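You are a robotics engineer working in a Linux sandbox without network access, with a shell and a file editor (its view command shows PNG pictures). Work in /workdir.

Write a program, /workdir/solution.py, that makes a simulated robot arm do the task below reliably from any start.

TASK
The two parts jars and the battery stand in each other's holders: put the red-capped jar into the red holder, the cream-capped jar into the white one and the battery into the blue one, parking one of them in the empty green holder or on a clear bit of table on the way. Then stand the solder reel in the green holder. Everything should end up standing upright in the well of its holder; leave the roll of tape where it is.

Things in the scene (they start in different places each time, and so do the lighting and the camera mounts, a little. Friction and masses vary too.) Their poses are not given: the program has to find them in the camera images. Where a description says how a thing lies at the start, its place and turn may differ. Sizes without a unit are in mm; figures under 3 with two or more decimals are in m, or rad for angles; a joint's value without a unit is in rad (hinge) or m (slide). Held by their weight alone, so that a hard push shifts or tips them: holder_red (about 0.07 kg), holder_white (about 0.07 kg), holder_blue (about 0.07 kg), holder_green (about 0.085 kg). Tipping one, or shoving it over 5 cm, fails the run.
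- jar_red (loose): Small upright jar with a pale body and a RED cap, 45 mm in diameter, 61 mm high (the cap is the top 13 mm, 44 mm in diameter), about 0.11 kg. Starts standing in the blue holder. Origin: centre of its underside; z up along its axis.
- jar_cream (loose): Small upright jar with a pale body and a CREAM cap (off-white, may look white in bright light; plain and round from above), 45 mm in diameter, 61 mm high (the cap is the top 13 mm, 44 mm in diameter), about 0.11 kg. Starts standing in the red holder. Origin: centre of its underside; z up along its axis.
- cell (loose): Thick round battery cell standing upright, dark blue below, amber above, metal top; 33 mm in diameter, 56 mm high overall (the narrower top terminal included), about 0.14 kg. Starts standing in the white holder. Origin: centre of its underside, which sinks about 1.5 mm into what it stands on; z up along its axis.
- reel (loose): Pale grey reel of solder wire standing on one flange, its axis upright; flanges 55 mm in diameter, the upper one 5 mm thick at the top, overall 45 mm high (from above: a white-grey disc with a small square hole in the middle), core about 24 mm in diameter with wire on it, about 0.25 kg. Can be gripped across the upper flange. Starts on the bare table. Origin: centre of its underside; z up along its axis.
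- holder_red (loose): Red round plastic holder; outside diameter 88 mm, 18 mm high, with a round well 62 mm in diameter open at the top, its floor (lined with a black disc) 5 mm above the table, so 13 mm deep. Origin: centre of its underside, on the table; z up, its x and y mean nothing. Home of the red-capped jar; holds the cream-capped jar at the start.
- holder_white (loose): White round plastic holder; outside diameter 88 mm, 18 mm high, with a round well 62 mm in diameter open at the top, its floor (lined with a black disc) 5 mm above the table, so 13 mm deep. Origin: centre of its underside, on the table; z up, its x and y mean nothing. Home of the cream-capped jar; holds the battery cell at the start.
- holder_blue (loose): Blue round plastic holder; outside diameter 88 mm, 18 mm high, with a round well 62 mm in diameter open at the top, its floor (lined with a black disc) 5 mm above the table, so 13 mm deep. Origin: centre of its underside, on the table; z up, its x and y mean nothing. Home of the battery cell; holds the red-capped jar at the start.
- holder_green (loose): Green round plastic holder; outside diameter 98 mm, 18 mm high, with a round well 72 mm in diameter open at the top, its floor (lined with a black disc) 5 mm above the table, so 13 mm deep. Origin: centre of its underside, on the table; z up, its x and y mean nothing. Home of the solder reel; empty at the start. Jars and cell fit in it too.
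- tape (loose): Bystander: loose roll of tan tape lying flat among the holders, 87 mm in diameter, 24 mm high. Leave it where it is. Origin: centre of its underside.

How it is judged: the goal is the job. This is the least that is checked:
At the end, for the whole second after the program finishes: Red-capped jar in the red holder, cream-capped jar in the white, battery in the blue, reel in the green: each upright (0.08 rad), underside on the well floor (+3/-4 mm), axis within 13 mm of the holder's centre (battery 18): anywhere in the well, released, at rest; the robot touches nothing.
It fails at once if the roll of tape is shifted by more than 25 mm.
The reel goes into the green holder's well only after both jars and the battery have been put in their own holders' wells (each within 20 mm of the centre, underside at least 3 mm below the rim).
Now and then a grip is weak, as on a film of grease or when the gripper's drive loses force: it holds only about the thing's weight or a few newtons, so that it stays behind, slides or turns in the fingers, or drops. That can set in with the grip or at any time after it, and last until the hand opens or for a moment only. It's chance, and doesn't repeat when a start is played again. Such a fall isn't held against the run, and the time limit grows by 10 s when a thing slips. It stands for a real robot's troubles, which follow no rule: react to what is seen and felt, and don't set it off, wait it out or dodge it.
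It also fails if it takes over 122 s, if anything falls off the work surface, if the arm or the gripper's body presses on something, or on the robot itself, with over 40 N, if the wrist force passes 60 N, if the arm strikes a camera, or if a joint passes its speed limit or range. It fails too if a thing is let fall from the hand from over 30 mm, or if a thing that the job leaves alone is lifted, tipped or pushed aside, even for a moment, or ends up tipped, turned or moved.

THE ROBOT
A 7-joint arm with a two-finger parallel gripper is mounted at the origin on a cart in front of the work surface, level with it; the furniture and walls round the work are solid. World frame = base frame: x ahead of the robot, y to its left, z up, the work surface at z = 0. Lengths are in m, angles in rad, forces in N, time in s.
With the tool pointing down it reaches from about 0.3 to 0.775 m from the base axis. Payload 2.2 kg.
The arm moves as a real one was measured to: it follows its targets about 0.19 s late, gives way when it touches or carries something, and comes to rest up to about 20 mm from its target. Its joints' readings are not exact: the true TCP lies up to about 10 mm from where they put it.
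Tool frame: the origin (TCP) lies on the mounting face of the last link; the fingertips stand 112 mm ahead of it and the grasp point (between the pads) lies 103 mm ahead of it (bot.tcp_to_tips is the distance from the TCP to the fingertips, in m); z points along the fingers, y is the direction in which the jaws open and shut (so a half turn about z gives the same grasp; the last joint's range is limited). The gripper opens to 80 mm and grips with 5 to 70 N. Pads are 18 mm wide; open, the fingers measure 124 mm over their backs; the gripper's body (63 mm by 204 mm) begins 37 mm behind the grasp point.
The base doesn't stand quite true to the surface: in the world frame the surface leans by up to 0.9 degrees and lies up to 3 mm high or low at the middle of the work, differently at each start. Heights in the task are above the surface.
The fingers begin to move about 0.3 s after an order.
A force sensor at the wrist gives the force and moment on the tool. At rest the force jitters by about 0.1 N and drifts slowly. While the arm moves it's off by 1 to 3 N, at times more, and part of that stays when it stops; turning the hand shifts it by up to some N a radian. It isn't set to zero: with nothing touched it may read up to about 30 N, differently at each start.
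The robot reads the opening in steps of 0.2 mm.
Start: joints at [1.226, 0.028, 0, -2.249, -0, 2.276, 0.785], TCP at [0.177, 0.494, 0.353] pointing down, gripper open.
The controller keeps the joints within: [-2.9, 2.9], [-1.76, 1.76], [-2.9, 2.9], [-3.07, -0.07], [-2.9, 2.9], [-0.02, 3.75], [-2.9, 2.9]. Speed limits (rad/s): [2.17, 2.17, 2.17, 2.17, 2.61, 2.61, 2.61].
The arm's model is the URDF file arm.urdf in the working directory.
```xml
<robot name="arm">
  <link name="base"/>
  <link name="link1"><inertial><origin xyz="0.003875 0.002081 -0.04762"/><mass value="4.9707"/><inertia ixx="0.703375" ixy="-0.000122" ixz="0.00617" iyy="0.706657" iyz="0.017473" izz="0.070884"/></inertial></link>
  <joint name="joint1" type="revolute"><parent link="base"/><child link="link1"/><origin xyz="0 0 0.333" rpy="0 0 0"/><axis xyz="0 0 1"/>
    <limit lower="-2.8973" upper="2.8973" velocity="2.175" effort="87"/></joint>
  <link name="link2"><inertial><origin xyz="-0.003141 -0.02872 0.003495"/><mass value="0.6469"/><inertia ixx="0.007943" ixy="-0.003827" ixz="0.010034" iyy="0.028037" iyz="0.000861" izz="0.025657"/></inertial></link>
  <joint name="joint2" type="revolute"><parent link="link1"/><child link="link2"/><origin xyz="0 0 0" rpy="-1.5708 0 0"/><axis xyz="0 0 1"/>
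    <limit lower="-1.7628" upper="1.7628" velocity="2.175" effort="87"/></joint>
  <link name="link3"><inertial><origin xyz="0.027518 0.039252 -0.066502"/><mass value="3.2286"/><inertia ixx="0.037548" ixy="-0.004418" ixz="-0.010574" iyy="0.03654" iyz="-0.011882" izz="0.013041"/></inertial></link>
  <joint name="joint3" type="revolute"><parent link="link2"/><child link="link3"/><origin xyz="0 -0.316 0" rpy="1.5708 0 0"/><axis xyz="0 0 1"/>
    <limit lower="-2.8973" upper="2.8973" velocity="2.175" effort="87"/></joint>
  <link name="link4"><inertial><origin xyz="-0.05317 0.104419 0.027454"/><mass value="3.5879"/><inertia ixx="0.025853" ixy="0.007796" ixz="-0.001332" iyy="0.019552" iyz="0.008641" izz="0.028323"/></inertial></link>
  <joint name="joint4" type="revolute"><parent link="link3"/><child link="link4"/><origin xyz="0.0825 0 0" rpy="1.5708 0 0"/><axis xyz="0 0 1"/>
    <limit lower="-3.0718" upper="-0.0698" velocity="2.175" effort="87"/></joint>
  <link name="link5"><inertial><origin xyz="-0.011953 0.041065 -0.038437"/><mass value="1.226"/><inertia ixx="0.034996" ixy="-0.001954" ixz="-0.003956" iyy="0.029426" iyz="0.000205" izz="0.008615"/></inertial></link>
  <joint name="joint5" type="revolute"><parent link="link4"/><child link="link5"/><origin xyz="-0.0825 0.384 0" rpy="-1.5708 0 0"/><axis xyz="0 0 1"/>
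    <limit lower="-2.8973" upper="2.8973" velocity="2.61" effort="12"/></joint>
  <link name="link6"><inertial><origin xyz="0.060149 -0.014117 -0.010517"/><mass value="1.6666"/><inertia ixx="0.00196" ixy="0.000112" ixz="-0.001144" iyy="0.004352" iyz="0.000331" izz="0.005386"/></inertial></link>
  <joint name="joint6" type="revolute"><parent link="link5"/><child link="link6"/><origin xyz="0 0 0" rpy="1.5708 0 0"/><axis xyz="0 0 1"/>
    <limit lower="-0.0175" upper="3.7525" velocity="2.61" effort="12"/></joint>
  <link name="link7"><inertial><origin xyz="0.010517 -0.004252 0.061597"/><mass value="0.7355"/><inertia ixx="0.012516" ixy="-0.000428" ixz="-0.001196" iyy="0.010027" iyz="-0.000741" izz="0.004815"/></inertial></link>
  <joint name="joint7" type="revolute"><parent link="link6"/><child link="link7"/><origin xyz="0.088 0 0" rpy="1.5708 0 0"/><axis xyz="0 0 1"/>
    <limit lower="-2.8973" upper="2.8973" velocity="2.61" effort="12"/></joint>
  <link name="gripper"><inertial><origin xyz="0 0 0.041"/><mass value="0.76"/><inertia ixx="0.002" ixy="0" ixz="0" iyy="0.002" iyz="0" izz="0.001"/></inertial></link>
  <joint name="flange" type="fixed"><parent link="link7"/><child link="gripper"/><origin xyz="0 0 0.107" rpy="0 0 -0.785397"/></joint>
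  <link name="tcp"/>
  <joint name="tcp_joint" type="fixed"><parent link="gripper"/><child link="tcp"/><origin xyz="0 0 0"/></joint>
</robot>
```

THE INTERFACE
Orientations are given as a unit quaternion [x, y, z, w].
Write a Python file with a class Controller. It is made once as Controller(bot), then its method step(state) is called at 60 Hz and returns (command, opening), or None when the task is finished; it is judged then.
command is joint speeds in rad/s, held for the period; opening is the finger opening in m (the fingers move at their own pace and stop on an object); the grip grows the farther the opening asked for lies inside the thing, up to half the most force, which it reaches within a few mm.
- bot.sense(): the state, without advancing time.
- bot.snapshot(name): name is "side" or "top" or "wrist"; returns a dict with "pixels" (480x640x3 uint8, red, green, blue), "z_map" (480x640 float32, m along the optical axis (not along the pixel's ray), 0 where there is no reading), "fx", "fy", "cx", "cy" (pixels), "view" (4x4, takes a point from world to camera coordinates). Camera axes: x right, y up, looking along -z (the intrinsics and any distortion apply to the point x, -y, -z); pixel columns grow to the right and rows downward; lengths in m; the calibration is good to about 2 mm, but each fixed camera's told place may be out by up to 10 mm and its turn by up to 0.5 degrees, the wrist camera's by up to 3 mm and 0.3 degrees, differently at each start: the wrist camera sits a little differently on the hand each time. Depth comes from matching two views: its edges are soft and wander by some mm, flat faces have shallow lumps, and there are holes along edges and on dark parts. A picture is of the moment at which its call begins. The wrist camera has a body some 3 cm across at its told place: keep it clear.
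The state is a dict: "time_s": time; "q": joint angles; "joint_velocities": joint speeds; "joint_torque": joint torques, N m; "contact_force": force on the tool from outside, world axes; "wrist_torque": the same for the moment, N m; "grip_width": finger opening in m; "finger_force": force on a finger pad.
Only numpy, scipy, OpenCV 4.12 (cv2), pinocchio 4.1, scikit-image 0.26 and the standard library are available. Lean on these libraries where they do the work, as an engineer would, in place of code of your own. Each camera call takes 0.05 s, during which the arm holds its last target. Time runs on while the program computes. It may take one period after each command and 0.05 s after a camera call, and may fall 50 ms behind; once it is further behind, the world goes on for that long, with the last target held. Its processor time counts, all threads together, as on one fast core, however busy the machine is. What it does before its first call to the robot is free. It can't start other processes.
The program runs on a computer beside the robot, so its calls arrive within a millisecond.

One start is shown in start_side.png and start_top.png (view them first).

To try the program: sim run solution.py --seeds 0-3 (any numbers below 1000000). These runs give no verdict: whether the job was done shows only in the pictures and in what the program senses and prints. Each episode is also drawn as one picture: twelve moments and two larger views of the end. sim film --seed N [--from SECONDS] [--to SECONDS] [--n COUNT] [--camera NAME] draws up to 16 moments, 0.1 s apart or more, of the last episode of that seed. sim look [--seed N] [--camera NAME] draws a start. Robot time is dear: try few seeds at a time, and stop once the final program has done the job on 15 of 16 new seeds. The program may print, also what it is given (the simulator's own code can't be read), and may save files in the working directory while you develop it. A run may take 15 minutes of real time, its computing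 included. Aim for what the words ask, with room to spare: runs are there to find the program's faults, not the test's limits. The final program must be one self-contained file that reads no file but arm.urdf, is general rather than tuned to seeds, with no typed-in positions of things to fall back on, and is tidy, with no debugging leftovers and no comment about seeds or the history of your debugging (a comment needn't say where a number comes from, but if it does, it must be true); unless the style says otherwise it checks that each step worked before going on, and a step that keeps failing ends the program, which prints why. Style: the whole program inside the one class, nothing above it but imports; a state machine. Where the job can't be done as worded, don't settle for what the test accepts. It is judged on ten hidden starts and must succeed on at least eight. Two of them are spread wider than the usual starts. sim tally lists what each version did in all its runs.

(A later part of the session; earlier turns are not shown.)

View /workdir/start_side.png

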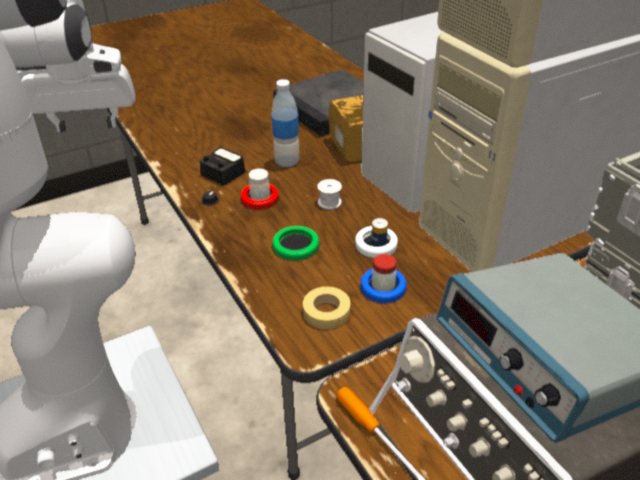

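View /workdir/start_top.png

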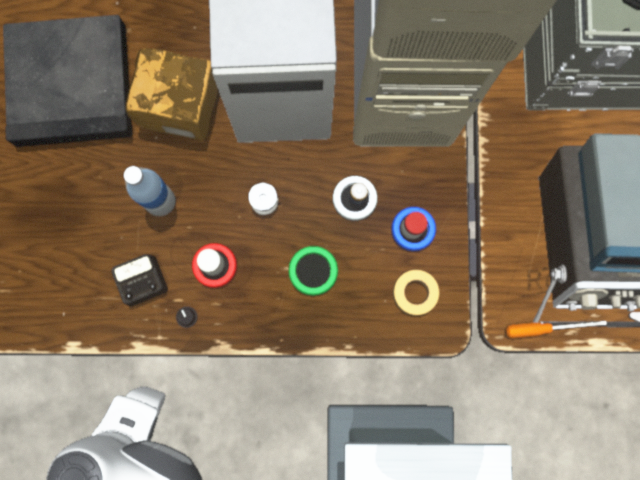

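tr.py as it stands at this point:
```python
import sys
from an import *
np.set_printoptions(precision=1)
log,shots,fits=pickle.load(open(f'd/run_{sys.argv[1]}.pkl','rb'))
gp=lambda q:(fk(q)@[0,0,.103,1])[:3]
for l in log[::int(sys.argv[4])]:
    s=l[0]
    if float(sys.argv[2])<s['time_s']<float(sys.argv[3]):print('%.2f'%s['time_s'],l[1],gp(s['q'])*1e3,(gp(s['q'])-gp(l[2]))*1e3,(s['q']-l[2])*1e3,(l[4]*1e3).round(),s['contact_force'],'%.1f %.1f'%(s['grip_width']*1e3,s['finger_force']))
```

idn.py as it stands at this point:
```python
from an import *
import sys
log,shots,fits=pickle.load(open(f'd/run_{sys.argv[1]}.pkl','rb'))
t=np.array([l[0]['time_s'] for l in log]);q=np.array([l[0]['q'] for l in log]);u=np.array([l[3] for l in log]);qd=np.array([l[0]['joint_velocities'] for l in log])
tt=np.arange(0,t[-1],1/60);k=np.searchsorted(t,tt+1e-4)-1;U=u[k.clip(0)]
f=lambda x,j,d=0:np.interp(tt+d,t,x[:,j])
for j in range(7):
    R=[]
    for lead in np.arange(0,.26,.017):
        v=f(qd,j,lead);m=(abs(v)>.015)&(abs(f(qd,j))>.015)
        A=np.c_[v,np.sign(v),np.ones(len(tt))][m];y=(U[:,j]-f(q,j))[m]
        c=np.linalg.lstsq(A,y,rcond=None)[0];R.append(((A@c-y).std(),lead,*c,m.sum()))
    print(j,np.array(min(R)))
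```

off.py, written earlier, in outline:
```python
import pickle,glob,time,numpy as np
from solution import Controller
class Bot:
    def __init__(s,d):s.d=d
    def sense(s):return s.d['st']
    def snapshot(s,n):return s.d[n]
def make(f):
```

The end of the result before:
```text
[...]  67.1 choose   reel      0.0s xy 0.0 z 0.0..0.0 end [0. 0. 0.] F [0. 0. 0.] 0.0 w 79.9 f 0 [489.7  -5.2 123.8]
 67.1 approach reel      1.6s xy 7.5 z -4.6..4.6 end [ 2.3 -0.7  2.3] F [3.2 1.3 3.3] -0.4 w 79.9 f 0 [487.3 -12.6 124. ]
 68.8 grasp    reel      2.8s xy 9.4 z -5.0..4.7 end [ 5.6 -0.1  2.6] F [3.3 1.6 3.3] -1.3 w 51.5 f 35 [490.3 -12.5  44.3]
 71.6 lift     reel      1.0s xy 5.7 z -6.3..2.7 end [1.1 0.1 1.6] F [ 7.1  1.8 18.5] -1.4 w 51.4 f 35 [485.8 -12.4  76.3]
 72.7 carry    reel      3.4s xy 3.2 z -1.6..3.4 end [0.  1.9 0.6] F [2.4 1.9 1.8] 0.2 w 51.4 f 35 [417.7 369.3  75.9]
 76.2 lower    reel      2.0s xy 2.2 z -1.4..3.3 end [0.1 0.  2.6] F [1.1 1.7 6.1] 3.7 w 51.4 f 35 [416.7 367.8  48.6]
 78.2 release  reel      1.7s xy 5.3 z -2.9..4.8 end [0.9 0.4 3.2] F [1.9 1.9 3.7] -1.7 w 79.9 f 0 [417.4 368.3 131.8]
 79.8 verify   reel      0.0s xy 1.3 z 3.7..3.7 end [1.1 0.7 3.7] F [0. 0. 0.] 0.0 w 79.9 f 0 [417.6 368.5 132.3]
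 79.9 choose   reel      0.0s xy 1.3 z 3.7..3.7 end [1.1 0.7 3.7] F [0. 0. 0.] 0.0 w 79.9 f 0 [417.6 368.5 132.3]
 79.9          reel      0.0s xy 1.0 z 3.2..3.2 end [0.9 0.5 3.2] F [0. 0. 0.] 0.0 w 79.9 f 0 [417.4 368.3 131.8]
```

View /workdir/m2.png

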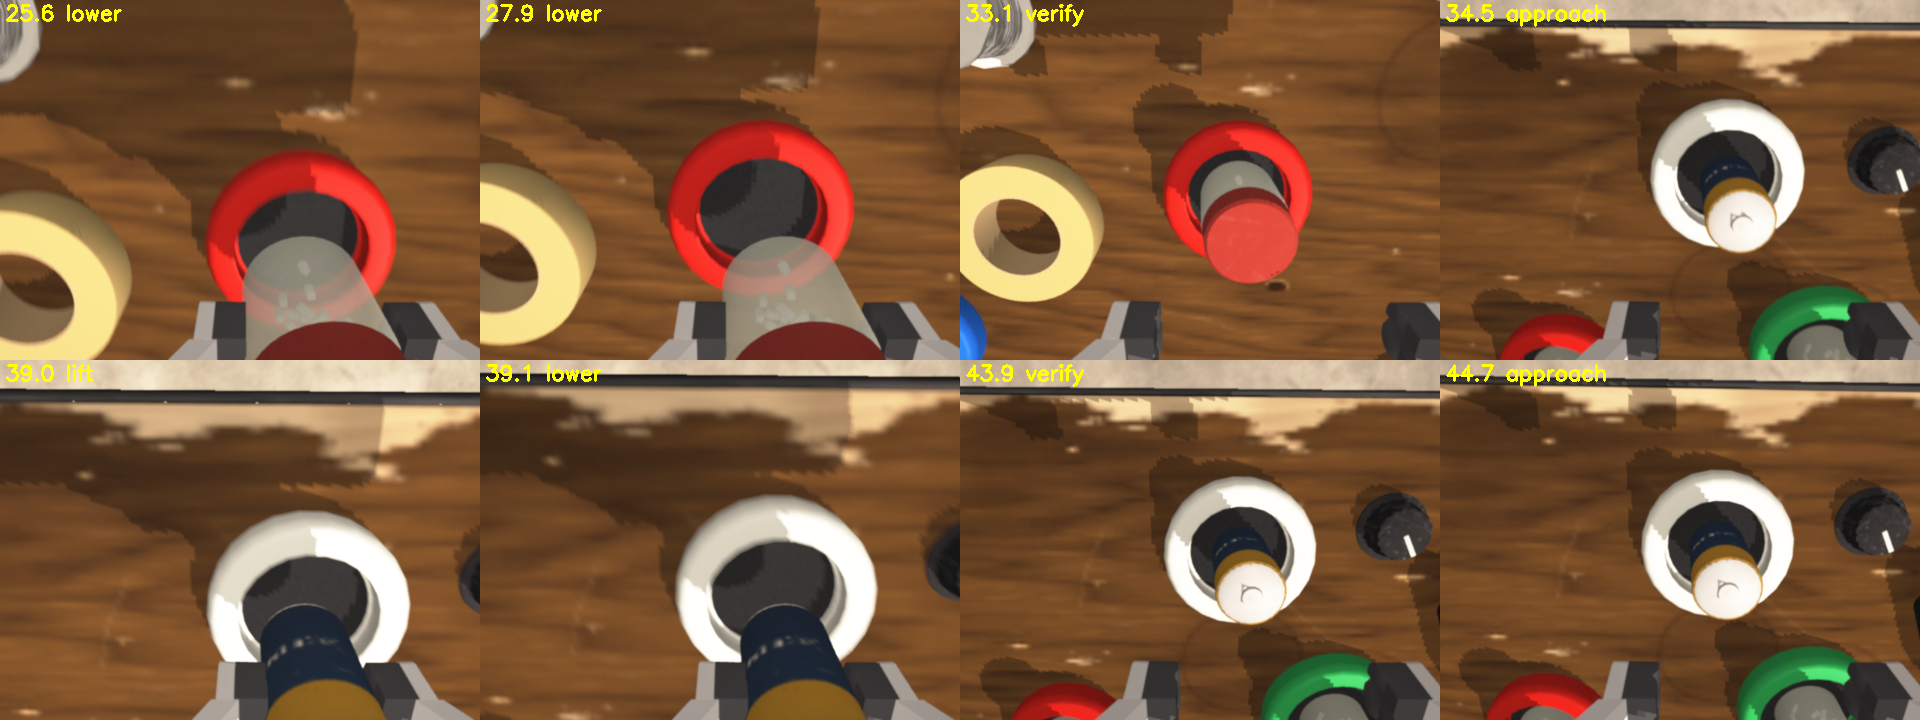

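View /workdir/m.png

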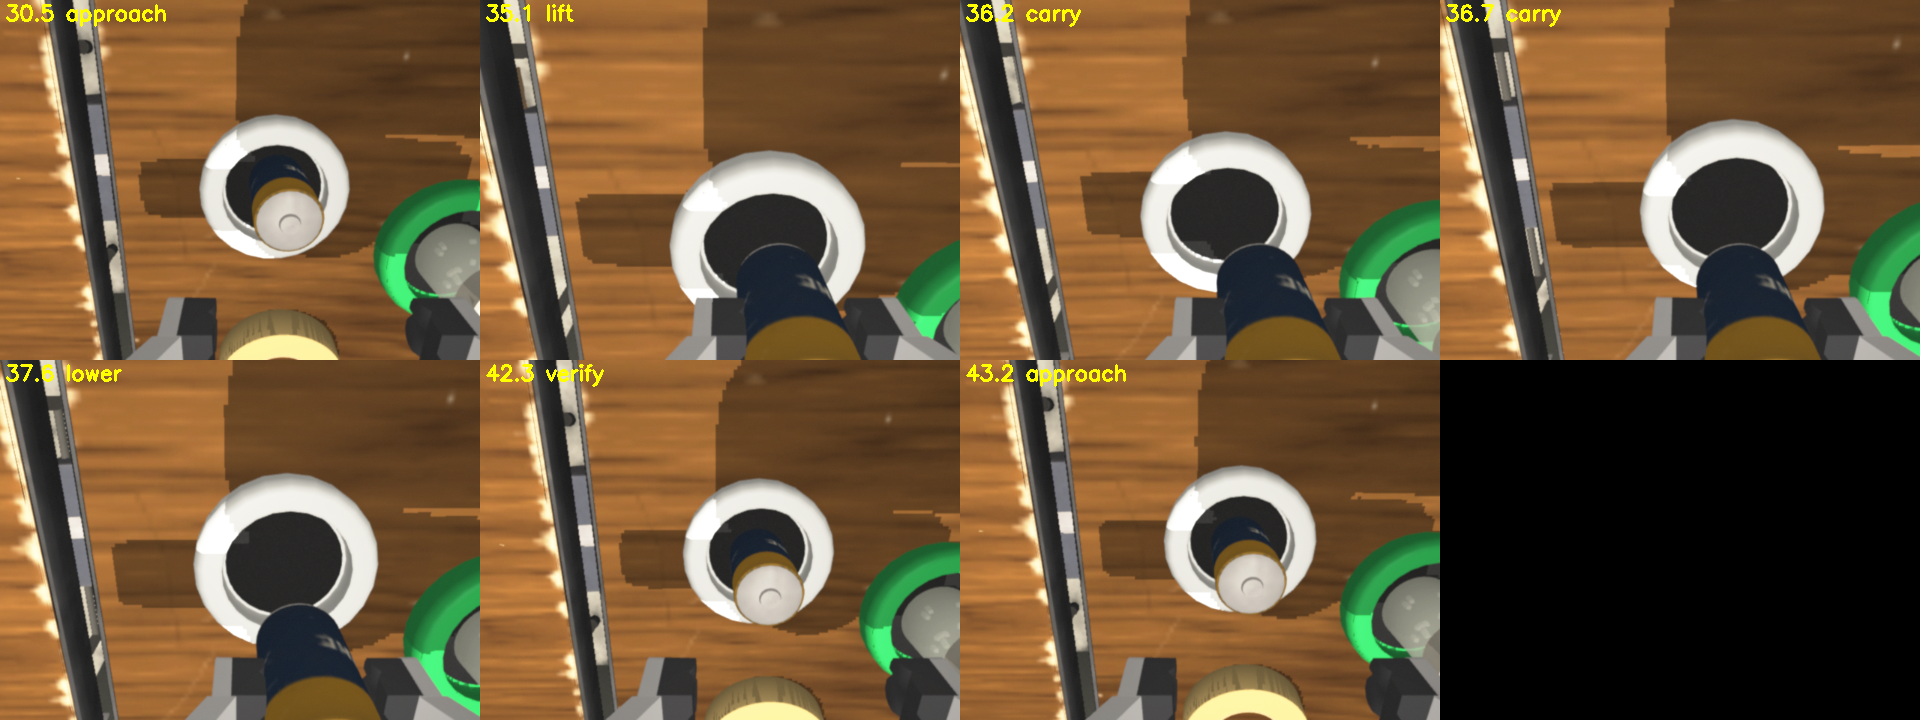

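```bash
cd /workdir; python tr.py 86540 35.5 39 3; for t in 86540 37495 46071 28453 71547; do python idn.py $t; done; python tr.py 37495 62.5 66.5 6
```

```bash
cd /workdir; cat > off3.py <<'E'
from off import *
import cv2
c,b=make('d/start_130770.pkl');c.table=np.zeros(3)
I=[]
for tag,ts in (('86540',(22.3,39.0)),('46071',(35.1,36.2)),('130770',(20.4,54.2)),('28453',(47.3,))):
  log,shots,fits=pickle.load(open(f'd/run_{tag}.pkl','rb'))
  for t0 in ts:
    t,s,n,d,items,held,thing=min(shots,key=lambda s:abs(s[0]-t0))
    b.d['wrist']=d;v=c.look('wrist')
    p=c.transform_points(np.linalg.inv(v.hand),v.points[v.above>.003]);p=p[abs(p[:,1])<.8*c.radius[thing]]
    r=c.fit(thing,p,held,.022);print(tag,t,s,thing,held.ravel(),r[0].ravel(),r[1],d['z_map'][d['z_map']>0].min())
    im=np.zeros((480,480,3),np.uint8);m=(abs(p[:,0])<.059)&(p[:,2]<.08)&(p[:,2]>-.039)
    im[(p[m,2]*4000+160).astype(int),(p[m,0]*4000+240).astype(int)]=255
    for P,col in((held,(0,255,0)),(r[0],(0,0,255))):
        L=c.outline[thing];L=np.vstack([L,L[::-1]*(-1,1)]);a=P[1];s=np.cross(a,(0,1,0));X=P[0]+L[:,:1]*s+L[:,1:]*a
        cv2.polylines(im,[(X[:,[0,2]]*4000+(240,160)).astype(np.int32)],0,col)
    I.append(im)
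I+=[I[0]*0];cv2.imwrite('m.png',np.vstack([np.hstack(I[:4]),np.hstack(I[4:])]))
E
python off3.py
```

View /workdir/m.png

```text
35.53 grasp [415.1 378.   50.3] [1.6 0.8 3. ] [-0.2 -6.1 -0.6 -4.1  1.8 10.1 -2. ] [  4. -14.  -5.  -8.  -8.   5.  12.] [-7.6  7.  -7.6] 61.0 0.0
35.58 grasp [415.7 378.5  47.5] [2.2 1.4 2.8] [-0.2 -4.4 -0.6 -1.7  1.6 10.4 -2. ] [  4. -13.  -5.  -8.  -8.   4.  12.] [-7.4  7.4 -7.8] 61.0 0.0
35.63 grasp [416.1 378.9  45.8] [2.6 1.7 2.7] [-0.2 -3.  -0.6  0.9  1.6  8.4 -2. ] [  4. -13.  -5.  -8.  -8.   3.  13.] [-7.9  7.1 -6.9] 61.0 0.0
35.68 grasp [416.1 378.9  44.8] [2.7 1.8 2.5] [-0.2 -2.1 -0.6  2.1  1.6  7.  -2. ] [  4. -13.  -5.  -8.  -8.   2.  13.] [-6.5  7.5 -6.2] 61.0 0.0
35.73 grasp [415.5 378.4  43.5] [2.  1.2 1.5] [-0.2 -0.7 -0.6  1.8  1.6  5.7 -2. ] [  4. -12.  -5.  -9.  -8.   2.  13.] [-6.7  7.4 -5.2] 61.0 0.0
35.78 grasp [413.7 376.8  41.3] [ 0.3 -0.4 -0.7] [-0.2  1.7 -0.6  0.4  1.6  1.3 -2. ] [  4. -12.  -5.  -9.  -9.   2.  13.] [-7.7  6.7 -6.1] 61.0 0.0
35.83 grasp [411.9 375.1  39. ] [-1.5 -2.  -3. ] [-0.2  4.  -0.6 -2.   1.6 -1.2 -2. ] [  4. -13.  -5.  -9.  -9.   2.  13.] [-7.7  6.1 -6.4] 61.0 0.0
35.88 grasp [411.3 374.6  38.1] [-2.1 -2.6 -3.9] [-0.2  5.  -0.6 -3.1  1.6 -1.2 -2. ] [  4. -13.  -5.  -8.  -9.   2.  14.] [-7.8  6.4 -7.9] 61.0 0.0
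35.93 grasp [412.2 375.4  39.2] [-1.2 -1.7 -2.8] [-0.2  4.2 -0.6 -1.4  1.6 -0.4 -2. ] [  4. -14.  -5.  -8.  -9.   2.  14.] [-8.2  6.1 -7.5] 61.0 0.0
35.98 grasp [414.6 377.6  41.9] [ 1.2  0.5 -0.1] [-0.2  2.2 -0.6  3.1  1.6  1.1 -2. ] [  4. -14.  -5.  -8.  -9.   2.  14.] [-6.9  6.5 -7.2] 61.0 0.0
36.03 grasp [417.1 379.9  45.1] [3.7 2.7 3.1] [-0.2 -0.7 -0.6  7.9  1.6  1.2 -2. ] [  4. -14.  -5.  -9.  -9.   2.  14.] [-6.5  6.8 -5.8] 61.0 0.0
36.08 grasp [418.1 380.8  47.1] [4.7 3.6 5.1] [-0.2 -3.6 -0.6  8.9  1.6  1.1 -2. ] [  4. -14.  -5. -10. -10.   2.  14.] [-6.8  6.6 -4.9] 61.0 0.0
36.13 grasp [417.1 379.9  46.4] [3.7 2.7 4.4] [-0.2 -4.1 -0.6  6.1  1.6  1.  -2. ] [  4. -13.  -5. -10. -10.   1.  15.] [-5.8  7.5 -6.2] 61.0 0.0
36.18 grasp [414.1 377.1  43.4] [ 0.6 -0.1  1.4] [-0.2 -3.2 -0.6 -1.2  1.6  0.7 -2. ] [  4. -13.  -5. -11. -10.   1.  15.] [-7.9  6.9 -5.7] 61.0 0.0
36.23 grasp [410.4 373.7  39.5] [-3.  -3.4 -2.5] [-0.2 -0.9 -0.6 -9.5  1.6  0.7 -2. ] [  4. -13.  -5. -10. -10.   1.  15.] [-8.2  5.9 -5.8] 61.0 0.0
36.28 grasp [408.1 371.6  36.4] [-5.4 -5.5 -5.6] [ -0.2   2.3  -0.6 -13.6   1.6   0.7  -2. ] [  4. -13.  -5.  -9. -10.   1.  15.] [-8.8  5.4 -8.7] 61.0 0.0
36.33 grasp [408.6 372.1  36.1] [-4.8 -5.1 -5.9] [ -0.2   4.2  -0.6 -11.3   1.6   0.7  -2. ] [  4. -13.  -4.  -8. -10.   1.  15.] [-8.4  6.1 -8.7] 61.0 0.0
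36.38 grasp [411.6 374.9  38.8] [-1.8 -2.3 -3.3] [-0.2  3.8 -0.6 -3.7  1.6  0.7 -2. ] [  4. -14.  -4.  -7. -10.   1.  16.] [-7.4  6.5 -8. ] 61.0 0.0
36.43 grasp [416.1 378.9  43.1] [2.6 1.8 1.1] [-0.2  2.2 -0.6  7.   1.6  0.7 -2. ] [  4. -14.  -4.  -8. -11.   1.  16.] [-6.8  7.1 -7.4] 61.0 0.0
36.48 grasp [420.  382.5  47.6] [6.5 5.3 5.6] [-0.2 -0.5 -0.6 15.7  1.6  0.7 -2. ] [  4. -14.  -4.  -9. -11.   1.  16.] [-6.3  7.9 -4.7] 61.0 0.0
36.53 grasp [421.  383.4  49.6] [7.5 6.2 7.6] [-0.2 -3.6 -0.6 16.7  1.6  0.4 -2. ] [  4. -14.  -4. -10. -11.   1.  16.] [-5.5  8.5 -4.2] 61.0 0.0
36.58 grasp [418.7 381.4  47.9] [5.3 4.2 5.9] [-0.2 -4.2 -0.6 10.9  1.6 -0.5 -2. ] [  4. -13.  -4. -11. -11.   1.  16.] [-5.6  8.4 -5.2] 61.0 0.0
36.63 grasp [414.3 377.3  43.6] [0.8 0.1 1.6] [-0.2 -3.1 -0.6 -0.   1.6 -0.8 -2. ] [  4. -13.  -4. -11. -11.   1.  17.] [-6.3  6.6 -6. ] 61.0 0.0
36.68 grasp [409.4 372.8  38.5] [-4.1 -4.3 -3.5] [ -0.1  -0.4  -0.6 -11.2   1.6  -0.8  -2. ] [  4. -13.  -4. -10. -11.   1.  17.] [-8.3  4.9 -7.4] 61.0 0.0
36.73 grasp [406.3 370.1  34.7] [-7.1 -7.1 -7.3] [ -0.1   3.1  -0.6 -17.    1.4  -0.8  -2. ] [  4. -13.  -4.  -9. -12.   1.  17.] [-9.3  4.3 -8.2] 61.0 0.0
36.78 grasp [407.3 371.   34.6] [-6.2 -6.2 -7.4] [ -0.1   5.3  -0.6 -14.5   0.9   1.9  -2. ] [  4. -14.  -4.  -8. -12.   1.  17.] [-8.4  5.1 -9.2] 61.0 0.0
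36.83 grasp [411.4 374.7  38. ] [-2.  -2.4 -4. ] [-0.1  4.7 -0.6 -5.5  0.8  5.4 -2. ] [  4. -14.  -4.  -7. -12.   1.  17.] [-7.3  4.8 -8.7] 61.0 0.0
36.88 grasp [416.7 379.6  43.4] [3.3 2.4 1.4] [-0.1  2.6 -0.6  7.   0.8  5.7 -2. ] [  4. -14.  -4.  -8. -12.   0.  18.] [-7.9  7.3 -7. ] 61.0 0.0
36.93 grasp [421.  383.5  48.5] [7.6 6.4 6.5] [-0.1 -1.  -0.6 16.4  0.8  5.4 -2. ] [  4. -14.  -4.  -9. -12.  -0.  18.] [-6.   8.2 -5.2] 58.8 0.0
36.98 grasp [421.4 383.9  50.6] [8.  6.7 8.6] [-0.1 -4.8 -0.6 17.7  0.8 -0.7 -2. ] [  4. -14.  -4. -10. -12.  -1.  18.] [-5.5  8.5 -4.3] 54.8 0.0
37.03 grasp [417.8 380.6  48.3] [4.4 3.5 6.3] [ -0.1  -6.   -0.6  11.8   0.8 -10.9  -2. ] [  4. -14.  -4. -11. -12.   0.  18.] [-6.1  7.5 -6.2] 50.1 0.0
37.08 grasp [412.6 375.9  43.4] [-0.8 -1.3  1.4] [ -0.1  -4.5  -0.6   0.3   0.8 -14.1  -2. ] [  4. -13.  -4. -11. -12.   1.  18.] [-7.1  6.8 -6.2] 45.3 0.0
37.13 grasp [408.1 371.7  38.2] [-5.4 -5.4 -3.8] [ -0.1  -1.1  -0.6 -10.5   0.8 -11.6  -2. ] [  4. -13.  -4. -10. -12.   2.  19.] [-7.9  6.8 -7.1] 40.3 0.1
37.18 grasp [406.6 370.5  35. ] [-6.9 -6.6 -7. ] [  0.1   3.2  -0.6 -15.8   0.8  -1.5  -2. ] [  4. -13.  -3.  -9. -12.   3.  19.] [-9.2  4.7 -8.6] 35.4 0.1
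37.23 grasp [408.9 372.7  35.2] [-4.5 -4.4 -6.8] [  0.3   6.3  -0.6 -13.7   0.8  12.8  -2. ] [  4. -13.  -3.  -8. -12.   2.  19.] [-8.9  5.5 -9.7] 32.4 35.0
37.28 grasp [413.2 376.6  38.5] [-0.3 -0.6 -3.5] [ 0.3  6.1 -0.6 -5.9  0.8 20.7 -2. ] [  4. -14.  -3.  -8. -12.   1.  19.] [-7.7  7.6 -8.1] 32.4 35.0
37.33 lift [417.4 380.5  42.8] [4.  3.3 0.8] [ 0.3  4.4 -0.6  4.7  0.8 19.  -2. ] [  4. -15.  -3.  -8. -13.  -0.  19.] [-6.3  7.5 -7.5] 32.4 35.0
37.38 lift [420.  382.9  46.6] [6.6 5.7 4.6] [ 0.3  1.3 -0.6 13.2  0.8 10.9 -2. ] [  4. -15.  -3.  -9. -13.  -1.  20.] [-5.2  8.1 -6.2] 32.4 35.0
37.43 lift [419.7 382.6  48.3] [6.3 5.4 6.2] [ 0.3 -2.3 -0.6 15.4  0.8 -1.7 -2. ] [  4. -15.  -3. -10. -13.  -1.  20.] [-5.5  8.4 -5. ] 32.4 35.0
37.48 lift [416.7 379.8  46.9] [3.3 2.7 4.8] [  0.3  -4.   -0.6  11.5   0.8 -13.9  -2. ] [  4. -14.  -3. -11. -13.  -1.  20.] [-6.4  7.8 -6.7] 32.4 35.0
37.53 lift [413.3 376.8  44.1] [-0.1 -0.4  1.9] [  0.3  -3.7  -0.6   3.7   0.8 -15.7  -2. ] [  4. -14.  -3. -11. -13.   0.  20.] [-8.4  5.6 -8.7] 32.4 35.0
37.58 lift [411.3 374.9  42.1] [-2.1 -2.2 -0.6] [ 0.3 -2.4 -0.6 -3.4  0.8 -9.5 -2. ] [  4. -14.  -3. -11. -13.   1.  20.] [-8.4  5.8 -9.1] 32.4 35.0
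37.63 lift [411.9 375.4  42.2] [-1.6 -1.7 -1.6] [ 0.3 -0.  -0.6 -5.7  0.8  2.9 -2. ] [  4. -14.  -3. -11. -13.   2.  21.] [-7.6  6.  -9. ] 32.4 35.0
37.68 lift [413.3 376.7  44.1] [-0.1 -0.4 -1.5] [ 0.3  2.1 -0.6 -4.   0.8 11.  -2. ] [  4. -14.  -3. -10. -13.   1.  21.] [ -7.9   6.5 -10.1] 32.4 35.0
37.73 lift [414.6 377.9  47.4] [ 1.1  0.7 -0.9] [ 0.3  2.7 -0.6 -2.1  0.8 15.3 -2. ] [  4. -14.  -3. -10. -13.  -0.  21.] [-7.2  6.1 -8.6] 32.4 35.0
37.78 lift [415.2 378.4  51.4] [ 1.7  1.2 -0.2] [ 0.3  2.4 -0.6 -0.3  0.8 14.  -2. ] [  4. -14.  -3. -10. -13.  -1.  21.] [-6.7  6.6 -7.5] 32.4 35.0
37.83 lift [414.8 378.1  55.3] [ 1.3  0.9 -0.1] [ 0.3  2.2 -0.6  1.7  0.8  6.3 -2. ] [  4. -15.  -3. -10. -13.  -2.  21.] [-8.2  7.5 -7.5] 32.4 35.0
37.88 lift [414.1 377.4  58.7] [ 0.6  0.2 -0.4] [ 0.3  2.5 -0.6  3.5  0.8 -2.6 -2. ] [  4. -15.  -3. -10. -13.  -2.  22.] [-7.   7.1 -7.4] 32.4 35.0
37.93 lift [413.3 376.7  61.3] [-0.2 -0.5 -1.1] [ 0.3  3.2 -0.6  4.1  0.8 -8.  -2. ] [  4. -15.  -3. -11. -14.  -1.  22.] [-7.6  6.8 -7.4] 32.4 35.0
37.98 lift [412.6 376.1  63. ] [-0.9 -1.1 -2.1] [ 0.3  4.4 -0.6  3.1  0.8 -8.6 -2. ] [  4. -15.  -2. -11. -14.  -1.  22.] [-7.9  6.8 -7.1] 32.4 35.0
38.03 lift [412.1 375.6  63.9] [-1.4 -1.5 -3.2] [ 0.3  5.5 -0.6  1.2  0.8 -5.7 -1.9] [  4. -16.  -2. -11. -14.   0.  22.] [-7.8  6.9 -7.2] 32.4 35.0
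38.08 lift [411.7 375.3  64.2] [-1.7 -1.9 -3.9] [ 0.3  6.4 -0.6 -0.2  0.8 -3.6 -1.8] [  4. -17.  -2. -11. -14.   0.  22.] [-7.7  6.9 -7.9] 32.4 35.0
38.13 lift [411.8 375.4  64.6] [-1.7 -1.8 -4. ] [ 0.3  6.7 -0.6 -0.2  0.8 -2.6 -1.8] [  4. -17.  -2. -11. -14.   1.  23.] [-7.1  6.9 -8.1] 32.4 35.0
38.18 lift [412.2 375.8  65.7] [-1.2 -1.4 -3.1] [ 0.3  5.1 -0.6 -0.   0.8 -2.3 -1.8] [  4. -18.  -2. -11. -14.   1.  23.] [-8.   6.4 -9.5] 32.4 35.0
38.23 lift [413.2 376.6  67.8] [-0.3 -0.5 -1. ] [ 0.3  1.9 -0.6  0.8  0.8 -2.1 -1.8] [  4. -18.  -2. -11. -14.   1.  23.] [-8.3  6.9 -8.9] 32.4 35.0
38.28 lift [414.4 377.8  70.4] [1.  0.6 1.6] [ 0.3 -2.  -0.6  1.9  0.8 -1.9 -1.8] [  4. -18.  -2. -11. -14.   1.  23.] [-7.2  6.6 -7.6] 32.4 35.0
38.33 lift [415.2 378.5  72.5] [1.8 1.3 3.7] [ 0.3 -5.6 -0.6  2.3  0.8 -1.9 -1.7] [  4. -18.  -2. -12. -14.   2.  23.] [-7.   7.3 -7. ] 32.4 35.0
38.38 lift [415.3 378.6  73. ] [1.9 1.5 4.2] [ 0.3 -6.5 -0.6  2.2  0.8 -1.9 -1.6] [  4. -17.  -2. -12. -14.   2.  23.] [-6.6  7.8 -6.6] 32.4 35.0
38.43 lift [414.3 377.7  71.6] [0.9 0.5 2.8] [ 0.3 -5.2 -0.6  0.1  0.8 -1.9 -1.5] [  4. -16.  -2. -12. -14.   2.  24.] [-7.   7.1 -6.9] 32.4 35.0
38.48 lift [412.5 376.   68.9] [-0.9 -1.1  0.1] [ 0.3 -2.5 -0.6 -3.3  0.8 -1.9 -1.5] [  4. -16.  -2. -12. -14.   2.  24.] [-7.   7.1 -8.4] 32.4 35.0
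38.53 lift [411.  374.6  66.1] [-2.5 -2.5 -2.7] [ 0.3  1.1 -0.6 -5.6  0.8 -1.9 -1.5] [  4. -16.  -2. -11. -15.   2.  24.] [-8.4  6.5 -8.3] 32.4 35.0
38.58 lift [410.6 374.3  64.7] [-2.9 -2.9 -4.1] [ 0.3  3.9 -0.6 -5.4  0.8 -1.2 -1.5] [  3. -16.  -2. -11. -15.   3.  24.] [-7.7  6.3 -9.3] 32.4 35.0
38.63 lift [411.6 375.2  65.4] [-1.8 -1.9 -3.4] [ 0.3  4.1 -0.6 -3.8  0.8  2.  -1.5] [  3. -17.  -2. -10. -15.   2.  24.] [-7.3  6.3 -8.2] 32.4 35.0
38.68 lift [414.2 377.6  67.9] [ 0.8  0.4 -0.9] [ 0.3  3.3 -0.6  1.4  0.8  4.9 -1.5] [  3. -17.  -2. -10. -15.   2.  24.] [-6.9  6.4 -8.2] 32.4 35.0
38.73 lift [416.9 380.   71.1] [3.4 2.9 2.3] [ 0.3  1.3 -0.6  7.4  0.8  4.9 -1.5] [  3. -17.  -2. -11. -15.   2.  24.] [-6.6  6.6 -7.9] 32.4 35.0
38.78 lift [418.1 381.1  73.2] [4.6 3.9 4.4] [ 0.3 -1.3 -0.6  9.4  0.8  4.6 -1.5] [  3. -17.  -2. -12. -15.   1.  25.] [-6.   7.8 -5.6] 32.4 35.0
38.83 lift [416.8 379.9  72.7] [3.3 2.8 3.9] [ 0.3 -2.4 -0.6  7.4  0.8 -0.2 -1.5] [  3. -17.  -1. -12. -15.   1.  25.] [-6.4  8.  -5.6] 32.4 35.0
38.88 lift [413.6 377.   69.9] [ 0.2 -0.1  1.1] [ 0.3 -2.1 -0.6  1.1  0.8 -5.1 -1.5] [  3. -17.  -1. -13. -15.   1.  25.] [-6.7  6.7 -7.4] 32.4 35.0
38.93 lift [410.  373.8  66.3] [-3.4 -3.4 -2.5] [ 0.3 -1.2 -0.6 -7.7  0.8 -5.8 -1.5] [  3. -17.  -1. -12. -15.   2.  25.] [-7.   6.6 -7.9] 32.4 35.0
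38.98 lift [407.8 371.8  63.7] [-5.6 -5.4 -5.1] [  0.3   0.5  -0.6 -13.    0.8  -4.7  -1.5] [  3. -17.  -1. -11. -15.   2.  25.] [-9.2  4.5 -9.6] 32.4 35.0
0 [  0.0051   0.102    0.1845   0.0114   0.0001 737.    ]
1 [   0.008     0.119     0.2786    0.0097   -0.0141 2903.    ]
2 [  0.0047   0.085    0.2498   0.004   -0.0043 155.    ]
3 [   0.015     0.102     0.2726    0.0083   -0.0082 2909.    ]
4 [  0.0026   0.068    0.1732   0.0191  -0.0021 238.    ]
5 [   0.0109    0.102     0.1544    0.0228   -0.0016 2143.    ]
6 [  0.0068   0.085    0.1878   0.0222   0.0035 590.    ]
0 [   0.0037    0.119     0.1887    0.0104   -0.0017 1053.    ]
1 [   0.0085    0.119     0.2814    0.0126   -0.0158 2502.    ]
2 [ 0.0007  0.187   0.6227 -0.0126 -0.0038 10.    ]
3 [   0.0141    0.102     0.2925    0.0091   -0.0088 2814.    ]
4 [ 0.0011  0.119   0.1297  0.0149 -0.0009 15.    ]
5 [   0.0122    0.102     0.1756    0.0231   -0.001  2011.    ]
6 [   0.0051    0.102     0.1884    0.0209    0.0029 1014.    ]
0 [   0.0063    0.102     0.1939    0.0076   -0.0015 1151.    ]
1 [   0.0075    0.119     0.2793    0.0101   -0.0151 3904.    ]
2 [  0.0079   0.102    0.2054   0.0056  -0.0001 283.    ]
3 [   0.0129    0.102     0.2723    0.0067   -0.0089 3958.    ]
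4 [  0.0052   0.068    0.1815   0.0164   0.0009 133.    ]
5 [   0.0109    0.085     0.1718    0.0205    0.0001 3334.    ]
6 [  0.0075   0.102    0.1863   0.021    0.0026 965.    ]
0 [   0.0045    0.119     0.1876    0.0134   -0.002  1011.    ]
1 [   0.009     0.119     0.2903    0.009    -0.0151 3011.    ]
2 [  0.0094   0.119    0.2007   0.0108  -0.0004 210.    ]
3 [   0.0137    0.102     0.2611    0.0096   -0.0083 3291.    ]
4 [  0.0028   0.102    0.1039   0.0239  -0.0021 190.    ]
5 [   0.0103    0.102     0.1716    0.0213   -0.0004 2364.    ]
6 [   0.0057    0.085     0.1949    0.0219    0.0032 1001.    ]
0 [  0.0045   0.119    0.196    0.0108   0.0003 909.    ]
1 [   0.0082    0.119     0.2728    0.013    -0.016  2402.    ]
2 [ 0.0022  0.187   1.4835 -0.019   0.0108  7.    ]
3 [   0.0136    0.102     0.2769    0.0086   -0.0079 2846.    ]
4 [ 0.0032  0.068   0.2096  0.0136  0.0029 56.    ]
5 [   0.0118    0.102     0.1831    0.0223    0.0003 1997.    ]
6 [  0.0065   0.085    0.1969   0.0208   0.0021 821.    ]
62.60 grasp [491.9  -4.9  46. ] [6.3 0.4 4.2] [ 0.8 -2.8  0.2  9.4  0.9  1.7  2. ] [-11. -13.   8.  -8.  -4.   4.  -3.] [ 6.3 17.5 12.6] 79.9 0.0
62.70 grasp [486.   -4.9  42.9] [0.4 0.4 1.2] [ 0.7 -2.9  0.2 -1.   0.9  0.7  2. ] [-11. -13.   8.  -9.  -4.   4.  -3.] [ 5.9 17.8 11.2] 79.9 0.0
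62.80 grasp [477.7  -4.8  37.2] [-7.9  0.5 -4.5] [  0.7   1.5   0.2 -13.7   0.9   0.7   1.9] [-12. -13.   8.  -8.  -4.   4.  -4.] [ 2.5 17.3  9.3] 79.9 0.0
62.90 grasp [482.9  -4.9  39.5] [-2.6  0.4 -2.2] [ 0.7  2.5  0.2 -3.7  0.9  0.7  1.5] [-12. -13.   8.  -6.  -5.   4.  -4.] [ 4.6 18.4  9.8] 79.9 0.0
63.00 grasp [494.   -5.   46.1] [8.4 0.3 4.3] [ 0.6  0.4  0.2 15.4  0.9  0.7  1.5] [-12. -14.   8.  -7.  -5.   3.  -4.] [ 6.8 17.3 12.4] 79.9 0.0
63.10 grasp [491.7  -5.1  45.3] [6.1 0.2 3.5] [ 0.4 -0.9  0.2 10.5  0.9  0.6  1.5] [-12. -13.   8.  -9.  -5.   3.  -5.] [ 5.6 17.  11.6] 79.9 0.0
63.20 grasp [480.  -5.  39.] [-5.6  0.3 -2.8] [  0.4  -0.3   0.2 -10.5   0.9   0.6   1.5] [-12. -13.   8.  -9.  -5.   3.  -5.] [ 3.5 17.5 10.3] 79.9 0.0
63.30 grasp [478.2  -5.   37.8] [-7.3  0.3 -3.9] [  0.4   0.4   0.2 -13.3   0.9   0.7   1.4] [-12. -13.   8.  -7.  -5.   3.  -5.] [ 2.4 17.3 10.7] 79.9 0.0
63.40 grasp [489.3  -5.1  43.5] [3.7 0.2 1.8] [0.4 0.4 0.2 6.7 0.9 0.7 1.3] [-12. -13.   8.  -6.  -6.   3.  -6.] [ 4.5 17.6 11.4] 79.6 0.0
63.50 grasp [494.2  -5.1  46.2] [8.6 0.2 4.4] [ 0.3  0.4  0.2 15.8  0.9  0.5  1.3] [-12. -13.   8.  -8.  -6.   3.  -6.] [ 8.1 17.6 12.2] 72.4 0.0
63.60 grasp [484.9  -5.   41.2] [-0.7  0.3 -0.5] [ 0.3  0.4  0.2 -1.2  0.9  0.4  1.3] [-12. -14.   8. -10.  -6.   3.  -6.] [ 5.1 17.4 11.3] 62.6 0.0
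63.70 grasp [478.   -4.9  37.7] [-7.6  0.4 -4. ] [  0.3   0.4   0.2 -13.7   0.8   0.4   1.2] [-12. -14.   8.  -8.  -6.   3.  -6.] [ 2.8 17.8  9.4] 52.6 0.1
63.80 grasp [484.3  -5.   40.9] [-1.3  0.3 -0.8] [ 0.3  0.4  0.2 -2.3  0.8  0.4  1.1] [-12. -14.   8.  -6.  -6.   3.  -7.] [ 3.9 17.2  9.1] 42.7 2.0
63.90 grasp [491.9  -5.2  44.9] [6.3 0.1 3.2] [ 0.1  0.4  0.2 11.6  0.8  0.4  1.1] [-12. -14.   8.  -8.  -6.   3.  -7.] [ 7.  18.2 10.4] 38.9 18.1
64.00 grasp [488.   -5.2  42.8] [2.5 0.1 1. ] [0.1 0.8 0.2 4.8 0.8 0.4 1.1] [-12. -14.   8.  -9.  -7.   2.  -7.] [ 5.4 16.3 10. ] 38.6 20.4
64.10 grasp [479.   -5.1  37.7] [-6.6  0.2 -4. ] [  0.1   1.9   0.2 -11.1   0.8   0.4   1.1] [-12. -14.   8.  -8.  -7.   2.  -7.] [ 3.6 17.9  7.8] 38.6 20.4
64.20 grasp [481.   -5.1  38.7] [-4.6  0.2 -3. ] [ 0.1  2.   0.2 -7.4  0.7  0.4  0.8] [-12. -15.   7.  -7.  -7.   2.  -7.] [ 4.5 18.2  7.8] 38.4 14.4
64.30 grasp [491.1  -5.2  44. ] [5.5 0.1 2.2] [ 0.1  2.   0.2 11.   0.7  0.4  0.8] [-12. -15.   7.  -7.  -7.   2.  -8.] [ 6.2 18.3  8.9] 38.4 14.2
64.40 grasp [492.1  -5.2  44.5] [6.5 0.1 2.7] [ 0.1  2.   0.2 12.8  0.7  0.4  0.8] [-12. -15.   7.  -9.  -7.   2.  -8.] [ 6.5 17.3 10.2] 38.4 13.9
64.50 release [482.7  -5.1  39.6] [-1.6  0.  -0.8] [-0. -0. -0. -3. -0.  0.  0.] [-13. -16.   7. -10.  -7.   2.  -8.] [ 5.1 17.8  8.9] 38.4 14.0
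64.60 release [478.2  -5.1  37.2] [-6.2  0.1 -3.2] [ -0.    0.1  -0.  -11.2  -0.    0.    0. ] [-13. -16.   7.  -8.  -7.   2.  -8.] [ 3.5 17.9  8.7] 38.4 13.1
64.70 release [484.2  -5.1  40.3] [-0.1 -0.  -0.1] [-0.   0.1 -0.  -0.2  0.   0.   0. ] [-13. -16.   7.  -7.  -7.   2.  -8.] [ 4.6 17.6  8.7] 38.4 12.9
64.80 release [490.3  -5.2  43.5] [ 6.  -0.1  3.1] [-0.   0.1 -0.  10.9 -0.   0.  -0. ] [-13. -16.   7.  -8.  -7.   2.  -8.] [ 7.6 17.5 10.3] 38.7 4.2
64.90 release [485.4  -5.1  40.8] [ 1.1 -0.   0.4] [-0.   0.4 -0.   2.1 -0.   0.   0. ] [-12. -16.   7. -10.  -7.   2.  -8.] [ 6.2 17.4  9.2] 46.0 1.0
65.00 release [478.   -5.1  36.9] [-6.3  0.  -3.5] [ -0.    0.9  -0.  -11.   -0.   -0.    0. ] [-12. -16.   7.  -9.  -7.   2.  -8.] [ 2.4 17.3 10.2] 55.8 0.0
65.10 release [482.9  -5.1  39.5] [-1.4 -0.  -0.9] [-0.   0.5  0.  -2.3 -0.   0.   0. ] [-12. -16.   7.  -7.  -7.   2.  -8.] [ 3.8 17.6 10.9] 65.7 0.0
65.20 release [492.1  -5.2  44.6] [ 7.7 -0.1  4.2] [-0.  -0.4  0.  13.8  0.   0.  -0. ] [-12. -16.   7.  -8.  -7.   2.  -8.] [ 7.  17.5 13.2] 75.7 0.0
65.30 release [488.7  -5.2  42.9] [ 4.3 -0.1  2.4] [-0.1 -0.6  0.   7.5 -0.   0.   0. ] [-12. -16.   7. -10.  -7.   2.  -8.] [ 5.3 17.8 10.5] 79.5 0.0
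65.40 release [482.3  -5.1  40. ] [-2.  -0.  -1.3] [-0.1  0.6  0.  -4.1  0.   1.9 -0. ] [-12. -16.   7. -10.  -7.   2.  -8.] [ 4.1 17.4  9.8] 79.9 0.0
65.50 release [484.7  -5.2  45.1] [ 0.2 -0.  -0.7] [-0.2  1.7  0.1 -3.1  0.3 11.6 -0.3] [-12. -16.   7.  -9.  -7.   1.  -8.] [ 4.3 17.4  8.8] 79.9 0.0
65.60 release [488.9  -5.2  58.3] [ 4.3 -0.1  2. ] [-0.3  0.1  0.2  2.7  0.6 13.4 -0.6] [-12. -16.   7.  -9.  -7.  -1.  -8.] [ 4.4 17.5 10.2] 79.9 0.0
65.70 release [489.2  -5.2  73.6] [ 4.5 -0.1  3.1] [-0.3 -1.4  0.3  8.6  0.7 -2.4 -0.7] [-12. -16.   7. -11.  -7.  -2.  -8.] [ 6.  17.2 10.9] 79.9 0.0
65.80 release [487.9  -5.2  88.2] [ 3.2 -0.1  2.7] [-0.3 -1.5  0.3  8.1  0.8 -6.8 -0.8] [-12. -16.   7. -13.  -8.  -1.  -7.] [ 5.3 17.7 11.4] 79.9 0.0
65.90 release [485.7  -5.2 100.6] [ 0.9 -0.   0.5] [-0.3  0.6  0.2  2.7  0.8 -1.5 -0.8] [-12. -16.   7. -14.  -8.  -0.  -7.] [ 5.1 17.6 12.3] 79.9 0.0
66.00 release [481.8  -5.1 109.1] [-2.9  0.  -3. ] [-0.3  3.7  0.2 -3.2  0.8 -1.8 -0.8] [-12. -16.   7. -13.  -8.   0.  -7.] [ 4.3 17.4 11.3] 79.9 0.0
66.10 release [481.1  -5.1 114.6] [-3.5  0.  -4.1] [-0.3  5.1  0.2 -4.9  0.8  0.5 -0.8] [-12. -17.   7. -12.  -8.   0.  -7.] [ 5.2 17.6 11.9] 79.9 0.0
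66.20 release [485.   -5.1 120.5] [ 0.4 -0.   0.1] [-0.3 -0.4  0.2 -1.4  0.8  4.8 -0.8] [-12. -18.   7. -12.  -8.  -0.  -7.] [ 5.1 17.7 11.1] 79.9 0.0
66.30 release [487.6  -5.2 124.9] [ 3.  -0.   4.5] [-0.3 -7.7  0.2  1.3  0.8  3.4 -0.8] [-12. -17.   7. -12.  -8.  -1.  -7.] [ 5.5 17.9 12.8] 79.9 0.0
66.40 release [482.6  -5.1 121.6] [-2.   0.   1.1] [-0.3 -5.8  0.2 -2.6  0.8 -9.  -0.8] [-12. -15.   7. -12.  -9.  -0.  -7.] [ 5.1 17.2 10.9] 79.9 0.0
```

```text
86540 22.2917 lift jar_red [ 0.0031 -0.0012  0.044   0.0055  0.0161 -0.9999] [-0.0084  0.0001  0.0434  0.0359  0.0129 -0.9993] 0.9371428571428572 0.07895752
86540 39.0333 lift cell [ 0.0036 -0.0039  0.0402  0.0089  0.0159 -0.9998] [ 0.0149  0.0001  0.0545 -0.3499  0.0206 -0.9366] 0.2863741339491917 0.08255652
46071 35.0917 lift cell [ 0.0042 -0.001   0.0413  0.0061  0.0258 -0.9996] [-0.0072 -0.0008  0.0412  0.0325  0.0112 -0.9994] 0.9658385093167702 0.08517583
46071 36.2417 carry cell [-0.0064 -0.0023  0.0489  0.0114  0.0478 -0.9988] [-0.0072 -0.0007  0.0377  0.0358  0.0138 -0.9993] 1.0 0.08545054
130770 20.4167 lift cell [ 0.0007 -0.0012  0.0388  0.0002  0.0087 -1.    ] [ 0.0022  0.0001  0.0393  0.0036 -0.0027 -1.    ] 1.0 0.08427372
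130770 54.1667 lift reel [ 0.0084 -0.0012  0.0386 -0.1913  0.012  -0.9815] [ 0.0094 -0.0002  0.0387 -0.1894  0.0121 -0.9818] 0.9765166340508806 0.0850252
28453 47.1917 lift jar_cream [ 0.0006 -0.0003  0.042  -0.0003 -0.0005 -1.    ] [-0.0054  0.0017  0.0381  0.0135 -0.0098 -0.9999] 1.0 0.07747236
```

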